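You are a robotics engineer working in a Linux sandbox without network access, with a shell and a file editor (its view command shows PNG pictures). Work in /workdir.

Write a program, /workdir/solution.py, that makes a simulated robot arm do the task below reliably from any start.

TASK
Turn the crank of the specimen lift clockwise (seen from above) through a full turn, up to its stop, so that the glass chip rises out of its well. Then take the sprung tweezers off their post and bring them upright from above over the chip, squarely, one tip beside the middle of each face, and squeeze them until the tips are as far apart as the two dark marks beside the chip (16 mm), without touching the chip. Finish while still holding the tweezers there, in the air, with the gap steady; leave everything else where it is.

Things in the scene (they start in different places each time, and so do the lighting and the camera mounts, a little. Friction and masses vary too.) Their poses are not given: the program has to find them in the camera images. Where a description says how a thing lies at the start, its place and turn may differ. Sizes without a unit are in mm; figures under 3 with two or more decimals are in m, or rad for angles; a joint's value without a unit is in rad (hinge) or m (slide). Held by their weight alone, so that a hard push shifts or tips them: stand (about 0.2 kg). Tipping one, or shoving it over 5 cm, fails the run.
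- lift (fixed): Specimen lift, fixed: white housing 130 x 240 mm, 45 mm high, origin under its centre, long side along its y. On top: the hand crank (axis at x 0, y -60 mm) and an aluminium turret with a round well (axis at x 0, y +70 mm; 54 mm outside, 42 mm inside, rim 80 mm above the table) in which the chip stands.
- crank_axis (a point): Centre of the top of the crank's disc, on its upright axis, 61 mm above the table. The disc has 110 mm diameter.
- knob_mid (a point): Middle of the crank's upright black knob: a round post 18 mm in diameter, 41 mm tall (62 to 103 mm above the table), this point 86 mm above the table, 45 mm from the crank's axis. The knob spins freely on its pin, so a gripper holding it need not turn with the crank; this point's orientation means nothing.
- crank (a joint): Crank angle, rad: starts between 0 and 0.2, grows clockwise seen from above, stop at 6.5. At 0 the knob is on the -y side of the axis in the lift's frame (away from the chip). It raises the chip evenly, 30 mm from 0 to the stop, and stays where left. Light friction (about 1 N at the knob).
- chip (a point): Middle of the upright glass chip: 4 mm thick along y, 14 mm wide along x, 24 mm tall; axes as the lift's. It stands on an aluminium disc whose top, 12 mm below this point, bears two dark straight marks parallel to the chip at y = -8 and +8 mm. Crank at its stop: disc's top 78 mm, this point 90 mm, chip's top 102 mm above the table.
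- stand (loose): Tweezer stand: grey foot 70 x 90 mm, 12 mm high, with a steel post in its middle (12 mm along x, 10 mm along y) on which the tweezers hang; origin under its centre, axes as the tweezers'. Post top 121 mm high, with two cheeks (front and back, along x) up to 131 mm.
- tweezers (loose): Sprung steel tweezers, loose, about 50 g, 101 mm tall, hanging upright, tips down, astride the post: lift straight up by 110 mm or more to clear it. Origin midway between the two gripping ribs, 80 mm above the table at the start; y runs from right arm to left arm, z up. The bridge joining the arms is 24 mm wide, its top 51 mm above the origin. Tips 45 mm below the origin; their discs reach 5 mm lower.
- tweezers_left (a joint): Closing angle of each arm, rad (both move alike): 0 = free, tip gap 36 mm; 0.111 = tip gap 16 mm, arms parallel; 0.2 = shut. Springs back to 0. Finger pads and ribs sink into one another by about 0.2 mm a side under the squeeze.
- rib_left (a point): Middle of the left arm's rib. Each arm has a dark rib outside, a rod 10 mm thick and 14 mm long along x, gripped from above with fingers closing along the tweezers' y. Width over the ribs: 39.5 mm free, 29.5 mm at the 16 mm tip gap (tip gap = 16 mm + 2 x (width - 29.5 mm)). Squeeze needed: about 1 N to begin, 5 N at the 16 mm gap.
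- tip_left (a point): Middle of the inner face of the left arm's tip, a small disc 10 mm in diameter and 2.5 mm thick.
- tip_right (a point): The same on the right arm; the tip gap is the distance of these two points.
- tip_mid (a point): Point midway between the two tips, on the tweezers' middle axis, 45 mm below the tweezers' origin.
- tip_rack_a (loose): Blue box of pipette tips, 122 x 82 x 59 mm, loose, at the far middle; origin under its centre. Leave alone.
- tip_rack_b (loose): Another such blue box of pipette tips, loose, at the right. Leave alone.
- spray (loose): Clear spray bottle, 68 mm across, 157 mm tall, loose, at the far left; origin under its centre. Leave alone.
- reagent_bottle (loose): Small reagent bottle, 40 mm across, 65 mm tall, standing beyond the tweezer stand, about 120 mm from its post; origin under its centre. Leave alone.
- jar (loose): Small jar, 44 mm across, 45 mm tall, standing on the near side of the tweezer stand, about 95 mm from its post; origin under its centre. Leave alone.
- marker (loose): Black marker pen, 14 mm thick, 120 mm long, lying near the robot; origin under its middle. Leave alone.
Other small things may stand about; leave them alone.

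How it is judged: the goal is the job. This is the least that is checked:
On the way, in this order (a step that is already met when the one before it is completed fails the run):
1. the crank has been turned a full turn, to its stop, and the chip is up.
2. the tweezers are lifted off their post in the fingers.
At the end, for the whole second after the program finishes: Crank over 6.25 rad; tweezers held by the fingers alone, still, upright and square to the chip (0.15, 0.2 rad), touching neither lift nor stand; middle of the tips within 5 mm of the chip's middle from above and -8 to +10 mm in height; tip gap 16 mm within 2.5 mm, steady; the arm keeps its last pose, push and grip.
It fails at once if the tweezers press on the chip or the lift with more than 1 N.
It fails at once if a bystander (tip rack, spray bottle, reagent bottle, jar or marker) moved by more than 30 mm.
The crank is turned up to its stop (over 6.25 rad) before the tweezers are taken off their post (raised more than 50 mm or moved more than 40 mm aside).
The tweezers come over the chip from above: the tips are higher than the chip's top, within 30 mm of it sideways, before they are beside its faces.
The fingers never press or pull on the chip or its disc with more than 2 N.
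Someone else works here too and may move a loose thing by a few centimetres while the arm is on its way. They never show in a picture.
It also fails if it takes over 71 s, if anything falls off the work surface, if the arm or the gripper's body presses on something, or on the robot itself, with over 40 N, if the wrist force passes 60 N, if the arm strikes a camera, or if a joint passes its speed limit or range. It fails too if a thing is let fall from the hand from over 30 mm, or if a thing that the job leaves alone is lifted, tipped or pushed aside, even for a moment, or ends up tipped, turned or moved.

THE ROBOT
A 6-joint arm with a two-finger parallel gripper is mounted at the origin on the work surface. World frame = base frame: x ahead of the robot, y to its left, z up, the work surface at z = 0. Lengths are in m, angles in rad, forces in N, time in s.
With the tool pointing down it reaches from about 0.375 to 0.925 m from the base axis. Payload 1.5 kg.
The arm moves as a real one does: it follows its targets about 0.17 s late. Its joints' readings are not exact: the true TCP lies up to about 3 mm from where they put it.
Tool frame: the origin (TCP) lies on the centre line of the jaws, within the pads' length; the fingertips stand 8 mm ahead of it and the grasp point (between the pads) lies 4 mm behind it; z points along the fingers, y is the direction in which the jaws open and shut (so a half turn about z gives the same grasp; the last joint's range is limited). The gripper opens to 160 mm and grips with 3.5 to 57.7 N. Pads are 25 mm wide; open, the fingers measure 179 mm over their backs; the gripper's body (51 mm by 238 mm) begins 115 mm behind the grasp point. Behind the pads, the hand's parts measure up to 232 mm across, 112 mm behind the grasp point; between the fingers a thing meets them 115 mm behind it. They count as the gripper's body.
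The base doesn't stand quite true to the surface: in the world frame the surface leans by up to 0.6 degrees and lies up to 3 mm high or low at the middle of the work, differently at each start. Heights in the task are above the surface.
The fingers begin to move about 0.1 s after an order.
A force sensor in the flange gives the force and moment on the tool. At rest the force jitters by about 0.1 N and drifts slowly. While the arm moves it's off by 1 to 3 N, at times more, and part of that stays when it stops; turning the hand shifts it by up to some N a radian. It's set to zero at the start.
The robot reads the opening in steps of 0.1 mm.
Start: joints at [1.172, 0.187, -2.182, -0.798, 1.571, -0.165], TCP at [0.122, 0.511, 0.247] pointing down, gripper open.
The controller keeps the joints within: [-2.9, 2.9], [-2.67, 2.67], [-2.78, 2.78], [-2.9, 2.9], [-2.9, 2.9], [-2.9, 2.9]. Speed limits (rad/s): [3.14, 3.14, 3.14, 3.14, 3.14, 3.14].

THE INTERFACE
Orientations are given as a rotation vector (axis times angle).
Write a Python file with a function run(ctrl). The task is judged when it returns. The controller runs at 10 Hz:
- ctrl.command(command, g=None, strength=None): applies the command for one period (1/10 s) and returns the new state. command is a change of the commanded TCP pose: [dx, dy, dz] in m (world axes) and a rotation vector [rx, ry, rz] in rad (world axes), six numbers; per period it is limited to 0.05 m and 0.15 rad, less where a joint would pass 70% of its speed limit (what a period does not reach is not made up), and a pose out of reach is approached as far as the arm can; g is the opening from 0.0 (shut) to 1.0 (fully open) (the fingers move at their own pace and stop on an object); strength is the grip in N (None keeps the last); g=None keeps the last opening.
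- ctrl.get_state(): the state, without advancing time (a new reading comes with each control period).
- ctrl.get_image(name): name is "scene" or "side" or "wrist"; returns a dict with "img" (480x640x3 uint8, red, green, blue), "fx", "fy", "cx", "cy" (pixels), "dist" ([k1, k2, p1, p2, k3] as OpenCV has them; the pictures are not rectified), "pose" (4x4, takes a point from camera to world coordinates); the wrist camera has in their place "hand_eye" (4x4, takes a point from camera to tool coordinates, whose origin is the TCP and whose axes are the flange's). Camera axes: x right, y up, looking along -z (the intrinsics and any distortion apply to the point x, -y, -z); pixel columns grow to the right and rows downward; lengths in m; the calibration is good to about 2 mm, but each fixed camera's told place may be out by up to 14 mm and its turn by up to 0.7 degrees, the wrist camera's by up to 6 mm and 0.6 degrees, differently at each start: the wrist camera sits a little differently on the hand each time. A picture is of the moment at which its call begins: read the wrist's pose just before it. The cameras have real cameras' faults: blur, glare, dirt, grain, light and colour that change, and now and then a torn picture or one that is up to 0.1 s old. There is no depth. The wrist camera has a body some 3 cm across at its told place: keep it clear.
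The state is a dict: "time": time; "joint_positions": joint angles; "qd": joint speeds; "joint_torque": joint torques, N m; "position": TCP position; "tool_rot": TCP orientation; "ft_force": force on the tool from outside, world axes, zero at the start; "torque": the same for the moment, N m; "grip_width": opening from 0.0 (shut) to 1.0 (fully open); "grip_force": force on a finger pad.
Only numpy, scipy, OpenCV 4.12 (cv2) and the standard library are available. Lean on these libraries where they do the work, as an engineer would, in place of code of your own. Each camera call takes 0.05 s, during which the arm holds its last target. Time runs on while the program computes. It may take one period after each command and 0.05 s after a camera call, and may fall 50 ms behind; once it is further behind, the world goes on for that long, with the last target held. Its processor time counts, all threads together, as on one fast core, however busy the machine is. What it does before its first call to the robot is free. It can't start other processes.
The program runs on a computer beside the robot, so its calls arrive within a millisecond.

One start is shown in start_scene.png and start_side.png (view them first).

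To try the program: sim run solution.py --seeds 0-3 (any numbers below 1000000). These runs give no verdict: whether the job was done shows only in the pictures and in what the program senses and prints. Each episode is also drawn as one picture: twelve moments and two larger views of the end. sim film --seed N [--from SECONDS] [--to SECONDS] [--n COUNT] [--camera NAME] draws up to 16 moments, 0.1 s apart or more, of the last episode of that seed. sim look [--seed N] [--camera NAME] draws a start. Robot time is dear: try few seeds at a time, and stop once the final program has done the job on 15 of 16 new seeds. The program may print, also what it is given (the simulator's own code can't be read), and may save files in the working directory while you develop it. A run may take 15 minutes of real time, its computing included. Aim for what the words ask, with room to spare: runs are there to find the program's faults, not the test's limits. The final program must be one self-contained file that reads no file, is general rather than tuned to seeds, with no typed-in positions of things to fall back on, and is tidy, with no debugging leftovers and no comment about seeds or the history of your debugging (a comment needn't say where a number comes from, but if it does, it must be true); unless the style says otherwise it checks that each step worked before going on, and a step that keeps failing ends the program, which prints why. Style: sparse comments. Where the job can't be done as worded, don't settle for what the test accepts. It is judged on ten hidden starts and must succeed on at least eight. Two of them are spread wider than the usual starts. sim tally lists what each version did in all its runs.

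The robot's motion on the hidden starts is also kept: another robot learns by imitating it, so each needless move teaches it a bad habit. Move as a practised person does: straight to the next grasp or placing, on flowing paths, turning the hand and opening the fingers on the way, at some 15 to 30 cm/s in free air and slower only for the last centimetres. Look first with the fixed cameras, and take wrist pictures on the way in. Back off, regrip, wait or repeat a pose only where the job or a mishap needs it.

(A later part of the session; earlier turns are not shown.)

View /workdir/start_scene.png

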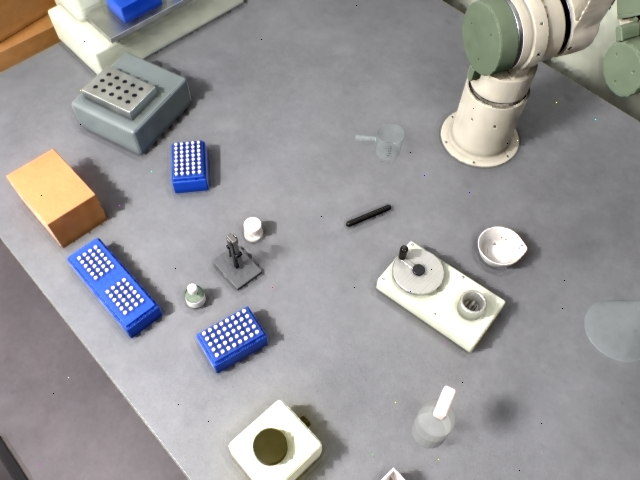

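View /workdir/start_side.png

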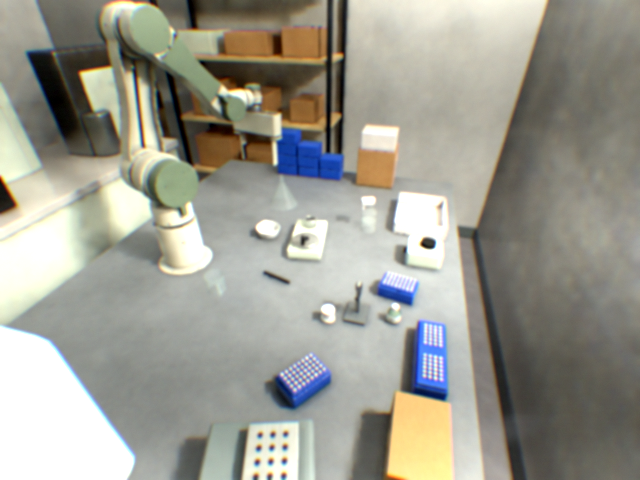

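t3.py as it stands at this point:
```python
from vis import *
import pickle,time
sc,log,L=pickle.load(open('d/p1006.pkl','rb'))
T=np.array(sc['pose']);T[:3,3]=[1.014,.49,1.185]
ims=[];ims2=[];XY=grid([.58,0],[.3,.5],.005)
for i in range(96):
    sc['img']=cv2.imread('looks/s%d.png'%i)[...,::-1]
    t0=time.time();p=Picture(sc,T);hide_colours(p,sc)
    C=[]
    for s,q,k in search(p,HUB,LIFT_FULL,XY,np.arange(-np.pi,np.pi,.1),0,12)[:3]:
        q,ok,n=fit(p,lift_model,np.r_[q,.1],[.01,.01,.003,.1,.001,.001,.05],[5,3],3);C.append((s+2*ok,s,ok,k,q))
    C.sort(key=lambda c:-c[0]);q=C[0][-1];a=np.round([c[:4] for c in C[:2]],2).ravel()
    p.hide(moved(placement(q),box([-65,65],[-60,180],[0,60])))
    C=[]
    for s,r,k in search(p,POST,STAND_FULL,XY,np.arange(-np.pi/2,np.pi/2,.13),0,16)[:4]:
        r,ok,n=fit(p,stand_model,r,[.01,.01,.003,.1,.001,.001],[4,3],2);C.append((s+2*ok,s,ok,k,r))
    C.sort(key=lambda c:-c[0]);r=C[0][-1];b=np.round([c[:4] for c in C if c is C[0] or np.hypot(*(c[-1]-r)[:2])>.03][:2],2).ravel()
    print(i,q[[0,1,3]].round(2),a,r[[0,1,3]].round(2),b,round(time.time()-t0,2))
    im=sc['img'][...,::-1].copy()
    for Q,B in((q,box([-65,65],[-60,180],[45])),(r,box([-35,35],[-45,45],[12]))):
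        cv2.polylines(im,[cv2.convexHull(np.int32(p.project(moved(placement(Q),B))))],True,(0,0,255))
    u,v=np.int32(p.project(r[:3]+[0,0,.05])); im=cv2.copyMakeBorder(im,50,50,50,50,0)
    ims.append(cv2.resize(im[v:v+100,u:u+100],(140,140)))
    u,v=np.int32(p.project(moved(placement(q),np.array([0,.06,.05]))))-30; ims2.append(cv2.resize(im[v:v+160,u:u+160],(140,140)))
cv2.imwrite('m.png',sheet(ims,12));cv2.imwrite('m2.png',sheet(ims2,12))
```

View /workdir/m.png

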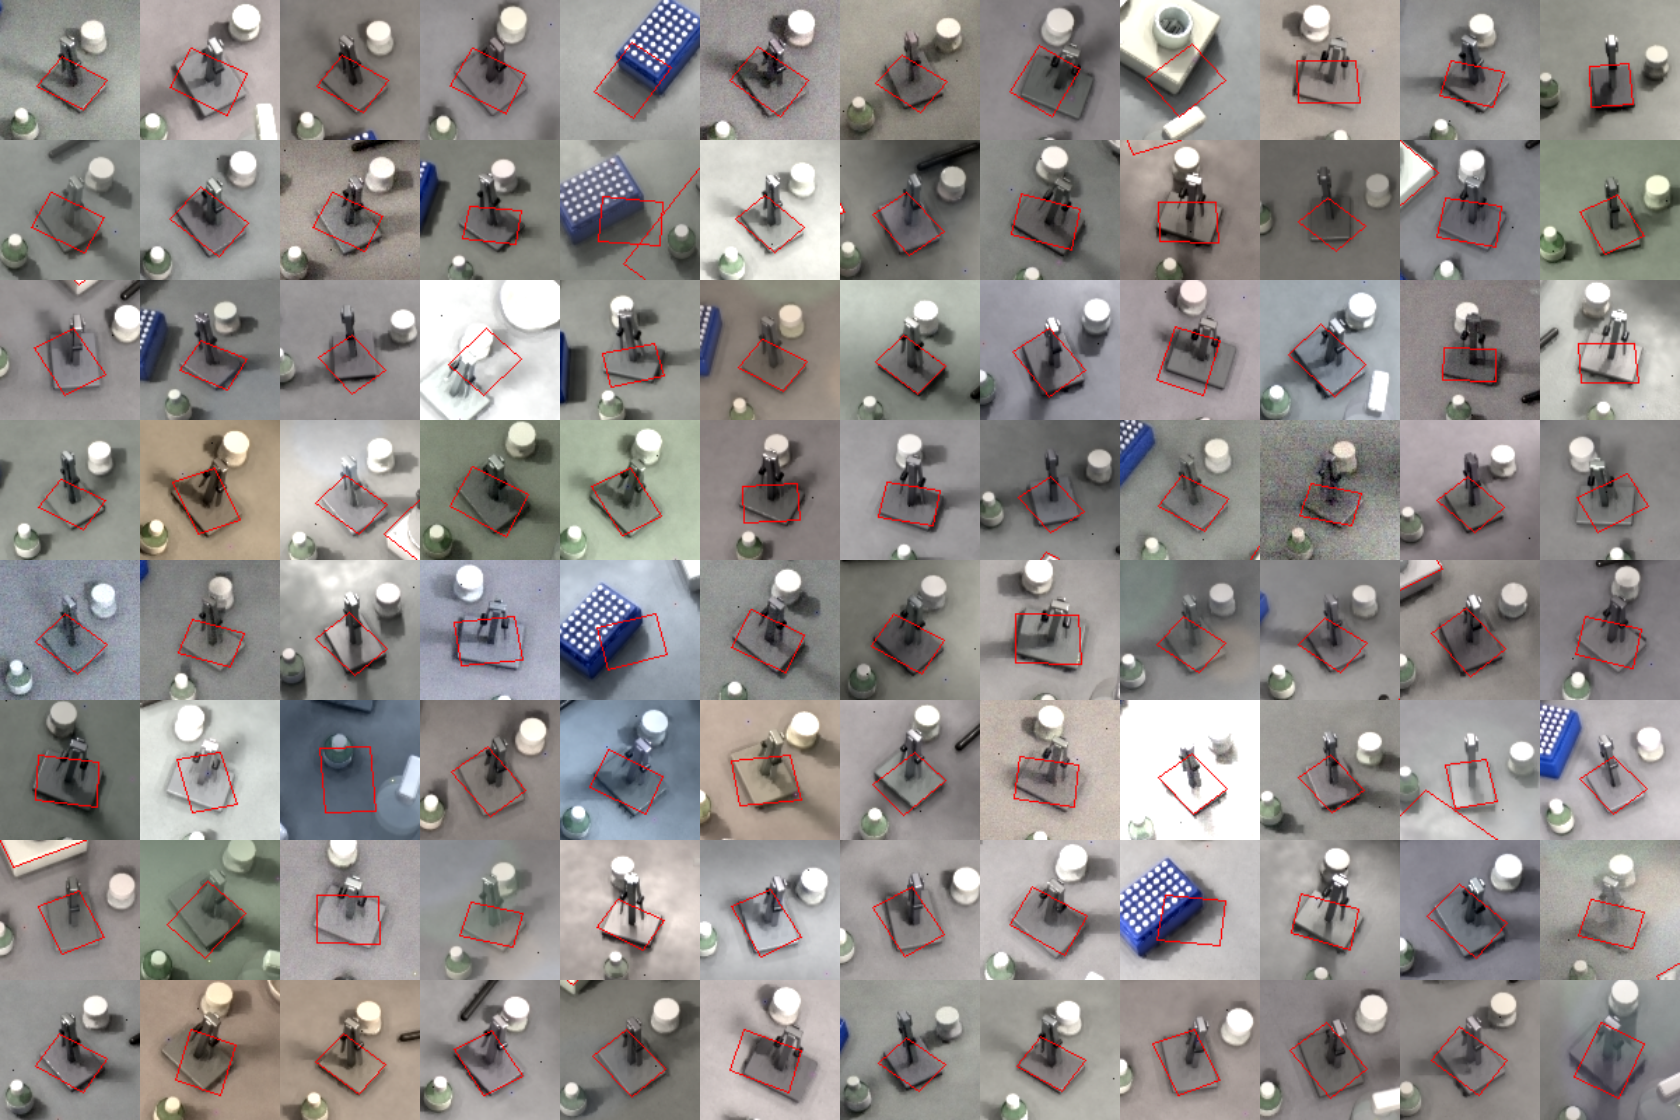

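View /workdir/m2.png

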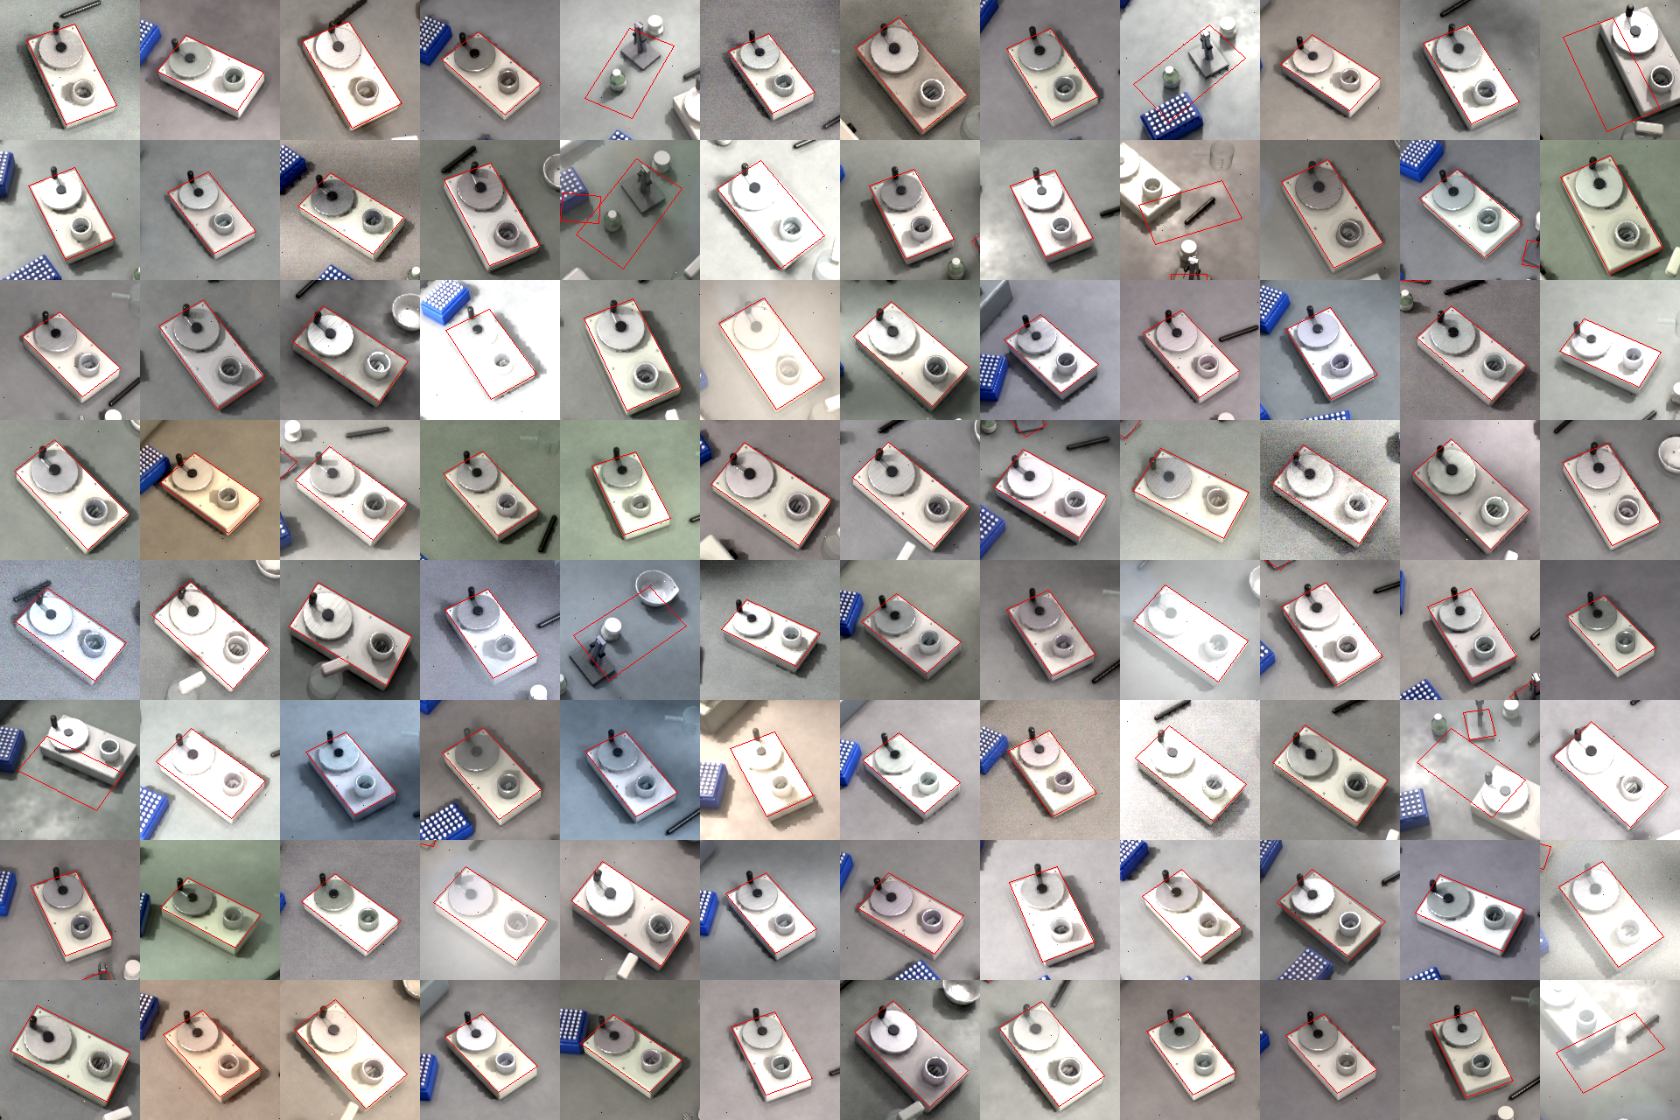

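```bash
cd /workdir; cat >> vis.py <<'E'

def cue(bright, dark, weight=1.0, signed=True):
    return np.stack([bright, dark], 1).reshape(-1, 3), weight, signed

def score(pic, cues, xy, yaw, z):
    """How well the cues' contrasts, evenly, agree with the thing standing at each xy."""
    points = moved(pose([0, 0, z], [0, 0, yaw]), np.vstack([c[0] for c in cues]))
    h = np.float32(points @ pic.P[:, :3].T + pic.P[:, 3]).T[:, :, None] + np.float32(xy @ pic.P[:, :2].T).T[:, None]
    value = cv2.remap(pic.masked, h[0] / h[2], h[1] / h[2], cv2.INTER_LINEAR, borderValue=np.nan)
    d = np.nan_to_num(value[::2] - value[1::2])
    d /= abs(d) + SOFT
    total = 0
    for (_, weight, signed), part in zip(cues, np.split(d, np.cumsum([len(c[0]) // 2 for c in cues]))):
        part = part if signed else abs(part)
        total = total + weight * (part.mean(0) - LAM * part.std(0))
    return total
SOFT=.08;LAM=.8
def search(pic, rough, full, xy, yaws, z, count, view=0):
    found = []
    pic.masked = np.where(pic.hidden, np.float32(np.nan), pic.log)
    spots = peaks(xy, score(pic, rough, xy, view, z), count)
    near = np.vstack([grid(p, 0.006, 0.003) for p in spots])
    table = np.array([score(pic, full, near, yaw, z) for yaw in yaws]) + score(pic, rough, near, view, z)
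    table = table.reshape(len(yaws), count, -1)
    for k in range(count):
        i, j = np.unravel_index(table[:, k].argmax(), table[:, k].shape)
        found.append((table[i, k, j], np.array([*near.reshape(count, -1, 2)[k, j], z, yaws[i], 0, 0]), k))
    return sorted(found, key=lambda f: -f[0])
HUB = [cue(post(0, 0, [(24, 61), (36, 61)], 8), post(0, 0, [(6, 67), (3, 67)], 8), .7)]
LIFT_FULL = [cue(post(-4, -45, [(22, z) for z in (72, 82, 92)], 6), post(-4, -45, [(1, z) for z in (72, 82, 92)], 6), .5),
  cue(post(0, 130, [(42, 45)], 12), post(0, 130, [(12, 78)], 12), .4),
  cue(frame_points([-65, 65], [-60, 180], 45, -5), frame_points([-65, 65], [-60, 180], 45, 6), 1)]
H=(25,40,55,70,85,100)
POST = [cue(box([0], [-27, 27], H), box([0], [-2, 2], H))]
STAND_FULL = [cue(box([-4, 0, 4], [-27, 27], [80]), box([-4, 0, 4], [-16, 16], [80]), .5),
    cue(frame_points([-35, 35], [-45, 45], 6, 14), frame_points([-35, 35], [-45, 45], 8, 0), .8),
    cue(frame_points([-35, 35], [-45, 45], 12, 3), frame_points([-35, 35], [-45, 45], 12, -4), .8, False)]
E
sed -i 's/,0,16)\[:4\]/,0,16,np.arctan2(T[1,2],T[0,2]))[:4]/; s/\[.3,.5\],.005/[.3,.5],.0045/' t3.py; python3 t3.py | awk '{print}' | cut -c1-170 > t3.txt; cat t3.txt
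```

View /workdir/m.png

```text
0 [ 0.51  0.08 -0.34] [3.7  2.17 0.77 0.   1.93 1.02 0.45 2.  ] [ 0.59 -0.19  0.27] [3.94 2.28 0.83 0.   2.53 1.48 0.52 1.  ] 0.28
1 [ 0.64 -0.24  0.35] [3.97 2.18 0.89 1.   1.99 1.01 0.49 9.  ] [ 0.64  0.22 -0.21] [4.08 2.13 0.97 0.   2.08 1.3  0.39 1.  ] 0.22
2 [ 0.51  0.17 -0.26] [3.53 2.03 0.75 0.   1.46 1.17 0.15 1.  ] [ 0.64 -0.12  0.19] [3.69 2.3  0.7  0.   1.98 1.26 0.36 1.  ] 0.22
3 [ 0.59 -0.24  0.09] [3.6  2.11 0.74 0.   1.25 0.96 0.14 3.  ] [0.59 0.21 0.09] [3.73 2.37 0.68 0.   2.53 1.73 0.4  1.  ] 0.22
4 [ 0.51  0.09 -0.23] [2.99 1.74 0.63 9.   1.84 0.88 0.48 6.  ] [ 0.51 -0.15  0.07] [3.76 1.98 0.89 3.   1.67 1.38 0.14 6.  ] 0.23
5 [ 0.42 -0.27 -0.17] [3.98 2.14 0.92 0.   2.52 1.22 0.65 9.  ] [ 0.62  0.19 -0.15] [3.82 2.32 0.75 3.   2.32 1.44 0.44 2.  ] 0.23
6 [ 0.64  0.18 -0.06] [3.67 2.01 0.83 0.   1.95 0.95 0.5  5.  ] [ 0.56 -0.08 -0.17] [3.3  2.11 0.59 0.   1.41 1.01 0.2  3.  ] 0.22
7 [ 0.6  -0.16 -0.18] [3.9  2.16 0.87 0.   2.58 1.57 0.5  5.  ] [0.49 0.31 0.43] [3.63 2.25 0.69 2.   2.12 1.39 0.37 3.  ] 0.22
8 [0.67 0.04 0.23] [1.34 0.99 0.18 8.   1.3  0.83 0.23 2.  ] [ 0.79  0.   -0.43] [2.37 1.42 0.48 2.   2.33 1.52 0.4  1.  ] 0.22
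9 [ 0.52 -0.28  0.19] [3.96 2.17 0.89 1.   1.09 0.76 0.17 5.  ] [0.54 0.2  0.47] [3.24 1.97 0.64 3.   1.77 1.37 0.2  2.  ] 0.22
10 [ 0.47  0.09 -0.26] [4.01 2.17 0.92 0.   1.42 0.98 0.22 2.  ] [ 0.6  -0.14  0.23] [3.78 2.4  0.69 0.   1.88 1.3  0.29 1.  ] 0.22
11 [ 0.51  0.21 -0.33] [3.43 1.97 0.73 5.   1.43 1.03 0.2  7.  ] [ 0.42 -0.22 -0.56] [3.4  2.04 0.68 0.   1.92 1.56 0.18 3.  ] 0.21
12 [ 0.61 -0.17 -0.25] [3.18 2.12 0.53 1.   2.24 1.46 0.39 4.  ] [ 0.5   0.14 -0.18] [ 3.45  1.84  0.8   6.    2.04  1.21  0.42 10.  ] 0.21
13 [ 0.53 -0.28 -0.14] [ 3.22  1.9   0.66  0.    1.25  0.95  0.15 10.  ] [ 0.63  0.19 -0.13] [3.3  2.11 0.6  1.   1.76 1.35 0.2  9.  ] 0.21
14 [ 0.63 -0.19  0.24] [3.3  1.84 0.73 0.   1.95 0.93 0.51 5.  ] [ 0.49  0.1  -0.23] [3.77 2.31 0.73 0.   2.14 1.45 0.35 4.  ] 0.22
15 [ 0.45  0.17 -0.32] [3.85 1.99 0.93 0.   1.96 1.26 0.35 4.  ] [ 0.54 -0.23  0.17] [3.81 2.35 0.73 0.   2.54 1.66 0.44 3.  ] 0.21
16 [ 0.58  0.18 -1.35] [1.16 0.71 0.22 4.   0.98 0.77 0.11 6.  ] [0.88 0.25 0.77] [2.1  1.32 0.39 1.   1.85 1.32 0.26 2.  ] 0.22
17 [ 0.62  0.11 -0.07] [2.62 1.75 0.43 0.   1.27 0.89 0.19 1.  ] [ 0.45 -0.09 -0.04] [ 4.02  2.34  0.84  0.    1.69  1.26  0.22 13.  ] 0.21
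18 [ 0.56 -0.17 -0.25] [3.14 1.86 0.64 1.   1.75 1.05 0.35 4.  ] [ 0.47  0.09 -0.33] [3.73 1.9  0.91 0.   1.53 1.02 0.25 4.  ] 0.21
19 [ 0.54 -0.21 -0.28] [3.24 1.94 0.65 4.   1.94 1.21 0.37 8.  ] [0.46 0.28 0.26] [3.72 2.19 0.77 1.   1.81 1.19 0.31 7.  ] 0.21
20 [ 0.43 -0.17 -3.08] [ 1.88  0.72  0.58 11.    1.4   1.07  0.17  1.  ] [0.53 0.1  0.48] [3.32 1.91 0.71 1.   2.22 1.4  0.41 2.  ] 0.22
21 [ 0.52  0.18 -0.24] [3.63 1.87 0.88 0.   1.04 0.73 0.16 9.  ] [ 0.51 -0.28 -0.68] [3.47 1.85 0.81 0.   2.   1.45 0.28 1.  ] 0.21
22 [ 0.66 -0.19  0.08] [3.39 1.97 0.71 0.   1.9  0.85 0.53 2.  ] [0.58 0.07 0.39] [3.71 2.16 0.77 3.   1.97 1.22 0.38 6.  ] 0.21
23 [ 0.64  0.22 -0.27] [3.36 1.96 0.7  0.   2.24 1.06 0.59 7.  ] [ 0.57 -0.08 -0.45] [3.72 2.04 0.84 3.   1.95 1.23 0.36 0.  ] 0.21
24 [ 0.47 -0.14 -0.01] [4.04 2.19 0.93 0.   2.05 0.88 0.58 8.  ] [ 0.62  0.12 -0.82] [2.67 1.61 0.53 2.   1.94 1.32 0.31 0.  ] 0.21
25 [ 0.61  0.13 -0.09] [3.08 1.88 0.6  0.   2.06 1.16 0.45 8.  ] [ 0.61 -0.27  0.22] [3.41 2.17 0.62 3.   2.4  1.42 0.49 1.  ] 0.21
26 [0.46 0.2  0.18] [3.28 1.53 0.87 1.   1.2  0.72 0.24 9.  ] [ 0.58 -0.19 -0.59] [3.42 1.85 0.79 0.   2.26 1.41 0.42 1.  ] 0.21
27 [ 0.63 -0.22 -0.14] [2.23 1.3  0.47 0.   1.41 0.8  0.31 1.  ] [0.47 0.3  0.02] [ 3.19  1.69  0.75 11.    2.1   1.36  0.37  0.  ] 0.21
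28 [ 0.61  0.15 -0.31] [3.75 2.26 0.74 0.   2.02 1.25 0.39 9.  ] [ 0.57 -0.28  0.59] [3.22 1.82 0.7  2.   1.89 1.27 0.31 1.  ] 0.21
29 [ 0.61  0.16 -0.16] [3.08 1.62 0.73 0.   1.03 0.74 0.14 8.  ] [ 0.56 -0.23  0.23] [3.94 2.2  0.87 0.   1.87 1.2  0.34 1.  ] 0.21
30 [0.59 0.16 0.08] [3.73 1.98 0.88 2.   2.   0.82 0.59 6.  ] [ 0.52 -0.07  0.16] [3.34 2.17 0.59 0.   1.72 1.37 0.18 2.  ] 0.21
31 [ 0.58 -0.36  0.06] [3.21 1.87 0.67 2.   1.93 0.84 0.55 3.  ] [ 0.62  0.1  -0.3 ] [ 2.91  1.38  0.76 10.    2.01  1.5   0.25  5.  ] 0.22
32 [ 0.45 -0.1  -0.07] [ 3.92  2.15  0.89  1.    1.64  1.04  0.3  10.  ] [0.58 0.23 0.65] [3.46 2.1  0.68 7.   1.98 1.29 0.35 1.  ] 0.22
33 [ 0.65 -0.2  -0.15] [3.26 2.03 0.62 1.   1.9  0.98 0.46 4.  ] [ 0.59  0.26 -0.14] [3.87 2.36 0.76 0.   1.6  1.23 0.18 6.  ] 0.21
34 [0.49 0.09 0.09] [3.63 1.98 0.82 0.   2.35 1.1  0.63 7.  ] [ 0.41 -0.14  0.61] [3.79 2.09 0.85 2.   1.99 1.37 0.31 0.  ] 0.21
35 [ 0.47 -0.24  0.36] [3.39 1.72 0.84 0.   1.28 0.99 0.14 6.  ] [0.43 0.11 0.54] [3.38 1.88 0.75 0.   2.01 1.25 0.38 4.  ] 0.21
36 [ 0.56  0.21 -0.02] [3.59 1.98 0.8  0.   1.05 0.91 0.07 9.  ] [ 0.53 -0.24 -0.08] [3.95 2.23 0.86 1.   1.88 1.32 0.28 5.  ] 0.21
37 [ 0.63 -0.29  0.19] [3.1  1.94 0.58 0.   1.8  0.82 0.49 8.  ] [ 0.46  0.26 -0.11] [3.79 2.34 0.73 2.   2.38 1.51 0.44 3.  ] 0.2
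38 [0.55 0.04 0.14] [3.71 2.02 0.84 0.   2.2  1.04 0.58 2.  ] [ 0.61 -0.1   0.04] [3.34 2.06 0.64 3.   2.98 1.58 0.7  4.  ] 0.2
39 [ 0.48 -0.17 -0.05] [3.42 1.92 0.75 0.   2.24 1.35 0.44 7.  ] [0.66 0.22 0.04] [3.7  2.29 0.71 3.   2.08 1.52 0.28 5.  ] 0.21
40 [ 0.47 -0.23 -0.31] [ 3.13  1.86  0.64  0.    2.01  1.23  0.39 11.  ] [ 0.48  0.22 -0.  ] [3.89 2.27 0.81 2.   2.29 1.39 0.45 4.  ] 0.21
41 [0.7  0.15 0.24] [3.84 1.99 0.92 1.   2.18 1.11 0.54 7.  ] [ 0.52 -0.1  -1.18] [3.41 2.02 0.69 2.   2.03 1.3  0.36 1.  ] 0.21
42 [0.53 0.21 0.1 ] [3.79 1.93 0.93 1.   2.19 0.98 0.6  5.  ] [ 0.47 -0.06  0.4 ] [3.51 2.06 0.73 1.   1.85 1.4  0.23 3.  ] 0.21
43 [0.61 0.01 0.29] [3.77 1.97 0.9  0.   1.48 0.89 0.29 3.  ] [ 0.48 -0.16 -0.5 ] [3.69 1.88 0.91 0.   1.77 1.24 0.27 2.  ] 0.2
44 [0.67 0.06 0.35] [3.5  1.92 0.79 0.   1.16 0.91 0.13 5.  ] [ 0.65 -0.17  0.16] [3.6  2.1  0.75 0.   1.69 1.29 0.2  3.  ] 0.21
45 [0.54 0.18 0.13] [3.03 1.86 0.58 0.   2.11 0.94 0.58 4.  ] [ 0.47 -0.23  0.21] [3.39 1.86 0.77 0.   2.4  1.24 0.58 2.  ] 0.21
46 [0.58 0.23 0.04] [3.75 1.94 0.91 0.   1.77 0.86 0.45 4.  ] [ 0.5  -0.18 -0.19] [ 3.69  2.3   0.7   0.    1.96  1.17  0.39 10.  ] 0.21
47 [ 0.45  0.15 -0.26] [4.02 2.31 0.86 0.   1.23 1.03 0.1  5.  ] [ 0.69 -0.09  0.81] [3.72 1.97 0.88 4.   1.95 1.27 0.34 2.  ] 0.21
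48 [0.47 0.11 0.14] [3.03 1.81 0.61 0.   1.46 1.   0.23 3.  ] [ 0.59 -0.1  -0.08] [3.89 2.25 0.82 0.   2.41 1.4  0.51 2.  ] 0.21
49 [0.53 0.25 0.06] [3.56 2.22 0.67 0.   1.12 0.96 0.08 1.  ] [ 0.54 -0.14  0.18] [3.44 2.03 0.71 1.   2.01 1.29 0.36 2.  ] 0.21
50 [0.61 0.27 0.29] [3.72 1.99 0.86 1.   1.43 1.09 0.17 2.  ] [ 0.62 -0.05 -0.2 ] [3.21 1.97 0.62 0.   1.83 1.28 0.27 1.  ] 0.21
51 [ 0.5  -0.13 -0.16] [ 3.69  1.87  0.91  0.    2.41  1.3   0.55 11.  ] [0.57 0.22 0.66] [3.79 1.92 0.94 0.   2.59 1.59 0.5  2.  ] 0.21
52 [0.46 0.32 1.45] [1.12 0.79 0.17 6.   1.02 0.71 0.16 5.  ] [ 0.76  0.01 -1.19] [2.12 1.43 0.35 3.   1.9  1.28 0.31 1.  ] 0.21
53 [ 0.44 -0.32  0.33] [ 3.57  2.02  0.77  0.    1.65  1.31  0.17 10.  ] [0.55 0.19 0.18] [3.89 2.25 0.82 3.   2.09 1.56 0.26 0.  ] 0.21
54 [ 0.57 -0.29  0.13] [3.54 1.84 0.85 0.   2.24 1.18 0.53 5.  ] [ 0.46  0.12 -0.15] [3.57 2.33 0.62 1.   2.19 1.5  0.35 0.  ] 0.22
55 [ 0.48 -0.18 -0.24] [2.86 1.78 0.54 0.   2.15 1.13 0.51 5.  ] [0.66 0.31 0.6 ] [ 3.61  2.08  0.76  0.    2.08  1.41  0.33 11.  ] 0.22
56 [0.5  0.18 0.17] [3.16 1.5  0.83 2.   0.77 0.54 0.11 1.  ] [ 0.57 -0.16 -0.06] [3.12 1.61 0.76 2.   2.61 1.79 0.41 0.  ] 0.21
57 [ 0.62  0.03 -0.13] [3.39 2.11 0.64 0.   1.95 1.02 0.47 4.  ] [ 0.57 -0.2  -0.05] [3.65 2.14 0.75 0.   1.56 1.23 0.16 1.  ] 0.21
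58 [ 0.56 -0.15 -0.22] [2.88 1.73 0.58 1.   1.92 1.1  0.41 4.  ] [ 0.57  0.14 -0.29] [3.6  2.25 0.68 0.   1.68 1.13 0.28 3.  ] 0.21
59 [ 0.39 -0.33 -0.06] [3.15 1.77 0.69 0.   2.35 1.16 0.6  9.  ] [0.48 0.14 0.11] [3.92 2.11 0.9  0.   1.85 1.31 0.27 5.  ] 0.21
60 [ 0.55 -0.31  0.41] [3.02 1.81 0.6  7.   1.13 0.85 0.14 0.  ] [0.56 0.27 0.68] [3.02 2.03 0.49 0.   2.4  1.65 0.37 2.  ] 0.21
61 [ 0.63 -0.06  0.17] [2.8  1.7  0.55 0.   0.99 0.76 0.12 8.  ] [0.48 0.21 0.29] [ 2.72  1.54  0.59 10.    1.98  1.22  0.38  0.  ] 0.21
62 [ 0.44 -0.21 -0.13] [3.72 2.   0.86 0.   2.01 1.37 0.32 5.  ] [0.61 0.21 0.86] [2.9  1.95 0.48 1.   2.26 1.44 0.41 0.  ] 0.21
63 [ 0.63 -0.15 -0.04] [ 3.27  1.82  0.73  7.    2.28  1.09  0.6  10.  ] [ 0.55  0.19 -0.31] [4.15 2.42 0.87 2.   2.25 1.36 0.45 3.  ] 0.21
64 [ 0.44 -0.13 -0.13] [3.26 1.82 0.72 0.   2.06 1.11 0.48 2.  ] [ 0.47  0.27 -0.05] [3.75 2.11 0.82 0.   2.39 1.51 0.44 4.  ] 0.21
65 [ 0.6  -0.31 -0.22] [ 2.75  1.71  0.52  5.    1.38  1.09  0.15 10.  ] [ 0.5   0.28 -0.36] [3.95 2.22 0.86 1.   2.06 1.3  0.38 7.  ] 0.21
66 [ 0.59 -0.31  0.04] [3.16 1.97 0.6  0.   2.64 1.42 0.61 7.  ] [0.52 0.06 0.06] [3.88 2.02 0.93 0.   1.44 1.04 0.2  3.  ] 0.21
67 [ 0.54 -0.24 -0.15] [3.25 2.06 0.59 1.   1.84 1.01 0.42 4.  ] [0.51 0.2  0.32] [3.74 2.13 0.81 1.   1.71 1.34 0.19 2.  ] 0.21
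68 [0.48 0.1  0.1 ] [ 3.02  1.6   0.71  5.    1.13  0.86  0.14 10.  ] [ 0.62 -0.15  0.08] [2.64 1.71 0.46 0.   1.63 1.08 0.27 1.  ] 0.21
69 [0.59 0.12 0.2 ] [3.62 1.97 0.82 0.   1.98 1.   0.49 7.  ] [ 0.5  -0.15 -0.37] [3.61 2.07 0.77 0.   2.41 1.47 0.47 2.  ] 0.21
70 [0.59 0.08 0.35] [3.59 1.73 0.93 9.   1.27 0.9  0.18 1.  ] [ 0.48 -0.13 -0.63] [3.37 1.67 0.85 1.   1.81 1.25 0.28 5.  ] 0.21
71 [0.63 0.13 0.08] [3.52 2.02 0.75 0.   1.21 0.89 0.16 1.  ] [ 0.64 -0.24 -0.28] [3.65 1.92 0.87 0.   1.87 1.36 0.26 2.  ] 0.21
72 [ 0.52 -0.23 -0.29] [3.87 2.18 0.85 0.   2.57 1.49 0.54 4.  ] [ 0.62  0.05 -0.47] [3.48 1.94 0.77 5.   1.77 1.28 0.25 7.  ] 0.21
73 [ 0.44 -0.26  0.29] [ 3.28  1.63  0.82  0.    2.06  0.99  0.53 10.  ] [ 0.6   0.3  -0.07] [3.46 2.   0.73 6.   2.09 1.49 0.3  1.  ] 0.21
74 [ 0.5  -0.24  0.12] [3.4  1.87 0.76 0.   1.14 0.99 0.07 2.  ] [0.67 0.23 0.46] [3.54 2.02 0.76 1.   1.77 1.06 0.35 6.  ] 0.21
75 [0.55 0.09 0.2 ] [ 3.28  1.49  0.89  1.    1.    0.87  0.06 11.  ] [ 0.5  -0.15  0.3 ] [3.14 1.46 0.84 8.   2.26 1.26 0.5  5.  ] 0.21
76 [0.55 0.27 0.19] [3.74 1.89 0.92 3.   1.19 0.93 0.13 1.  ] [ 0.42 -0.16  0.53] [3.13 1.85 0.64 2.   1.85 1.39 0.23 3.  ] 0.21
77 [ 0.53 -0.31 -0.07] [3.7  2.07 0.82 0.   1.44 1.04 0.2  8.  ] [ 0.5   0.22 -0.46] [3.88 2.12 0.88 2.   1.72 1.2  0.26 3.  ] 0.21
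78 [ 0.65 -0.18  0.28] [3.07 1.91 0.58 1.   1.2  0.8  0.2  7.  ] [ 0.61  0.16 -0.43] [3.39 1.98 0.71 0.   1.82 1.43 0.2  3.  ] 0.21
79 [ 0.63 -0.12 -0.31] [3.23 1.9  0.66 0.   2.07 1.01 0.53 7.  ] [0.6  0.25 0.11] [3.84 2.37 0.74 1.   2.12 1.32 0.4  7.  ] 0.22
80 [ 0.63 -0.2   0.02] [2.9  1.76 0.57 0.   1.65 0.94 0.35 8.  ] [0.52 0.13 0.49] [3.77 2.05 0.86 2.   2.46 1.7  0.38 5.  ] 0.21
81 [ 0.63 -0.09  0.16] [2.42 1.45 0.49 1.   1.3  0.91 0.19 7.  ] [0.47 0.24 0.15] [3.09 1.88 0.61 0.   2.29 1.5  0.4  1.  ] 0.22
82 [ 0.61 -0.09  0.4 ] [3.21 1.85 0.68 0.   1.09 0.95 0.07 3.  ] [ 0.61  0.26 -0.21] [3.73 2.23 0.75 0.   1.76 1.35 0.2  3.  ] 0.22
83 [ 0.57  0.11 -0.12] [3.27 1.49 0.89 1.   1.54 0.61 0.47 8.  ] [ 0.6  -0.09  0.35] [3.51 1.93 0.79 2.   2.   1.38 0.31 0.  ] 0.22
84 [0.63 0.2  0.34] [3.47 1.93 0.77 1.   1.91 0.86 0.52 3.  ] [ 0.59 -0.06 -0.03] [3.94 2.3  0.82 0.   2.12 1.35 0.39 3.  ] 0.21
85 [ 0.56 -0.18 -0.02] [3.74 1.93 0.9  2.   2.45 1.29 0.58 4.  ] [0.45 0.25 0.02] [ 3.43  2.01  0.71  2.    2.11  1.45  0.33 12.  ] 0.21
86 [ 0.53  0.22 -0.05] [ 3.36  1.85  0.75  1.    1.27  0.88  0.2  10.  ] [ 0.53 -0.03  0.16] [3.57 2.21 0.68 1.   2.36 1.48 0.44 0.  ] 0.21
87 [ 0.54 -0.34 -0.01] [3.94 2.07 0.94 1.   2.55 1.33 0.61 8.  ] [ 0.45  0.15 -0.09] [3.61 2.12 0.75 0.   2.5  1.56 0.47 4.  ] 0.21
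88 [ 0.52 -0.25  0.17] [3.64 1.86 0.89 0.   2.67 1.49 0.59 3.  ] [ 0.57  0.09 -0.12] [3.7  2.08 0.81 0.   2.34 1.22 0.56 2.  ] 0.22
89 [ 0.47 -0.22 -0.3 ] [3.43 2.01 0.71 0.   1.98 1.02 0.48 9.  ] [0.54 0.31 0.36] [ 2.3   1.35  0.48 12.    2.08  1.47  0.31  1.  ] 0.21
90 [ 0.48  0.23 -0.  ] [3.81 1.91 0.95 1.   1.37 1.01 0.18 0.  ] [ 0.57 -0.28 -0.17] [3.61 2.09 0.76 0.   1.77 1.4  0.18 5.  ] 0.21
91 [ 0.58  0.1  -0.1 ] [3.61 2.   0.81 2.   1.25 1.04 0.11 0.  ] [ 0.54 -0.15  0.21] [3.96 2.24 0.86 0.   1.63 1.34 0.14 4.  ] 0.21
92 [ 0.5  -0.25 -0.14] [3.16 2.03 0.57 0.   1.95 1.14 0.41 7.  ] [ 0.49  0.22 -0.62] [3.96 2.27 0.85 1.   1.77 1.3  0.24 0.  ] 0.21
93 [ 0.44 -0.26 -0.07] [3.74 2.03 0.86 0.   2.46 1.32 0.57 4.  ] [ 0.64  0.25 -0.19] [3.31 2.25 0.53 0.   1.84 1.24 0.3  8.  ] 0.21
94 [ 0.47 -0.13 -0.32] [3.39 1.93 0.73 0.   1.87 1.   0.43 3.  ] [ 0.62  0.14 -0.12] [3.77 2.16 0.81 0.   2.01 1.01 0.5  6.  ] 0.21
95 [ 0.74  0.23 -3.01] [1.14 0.63 0.25 4.   0.84 0.65 0.1  1.  ] [ 0.73 -0.32  0.72] [2.66 1.45 0.61 8.   2.01 1.34 0.33 1.  ] 0.21
```

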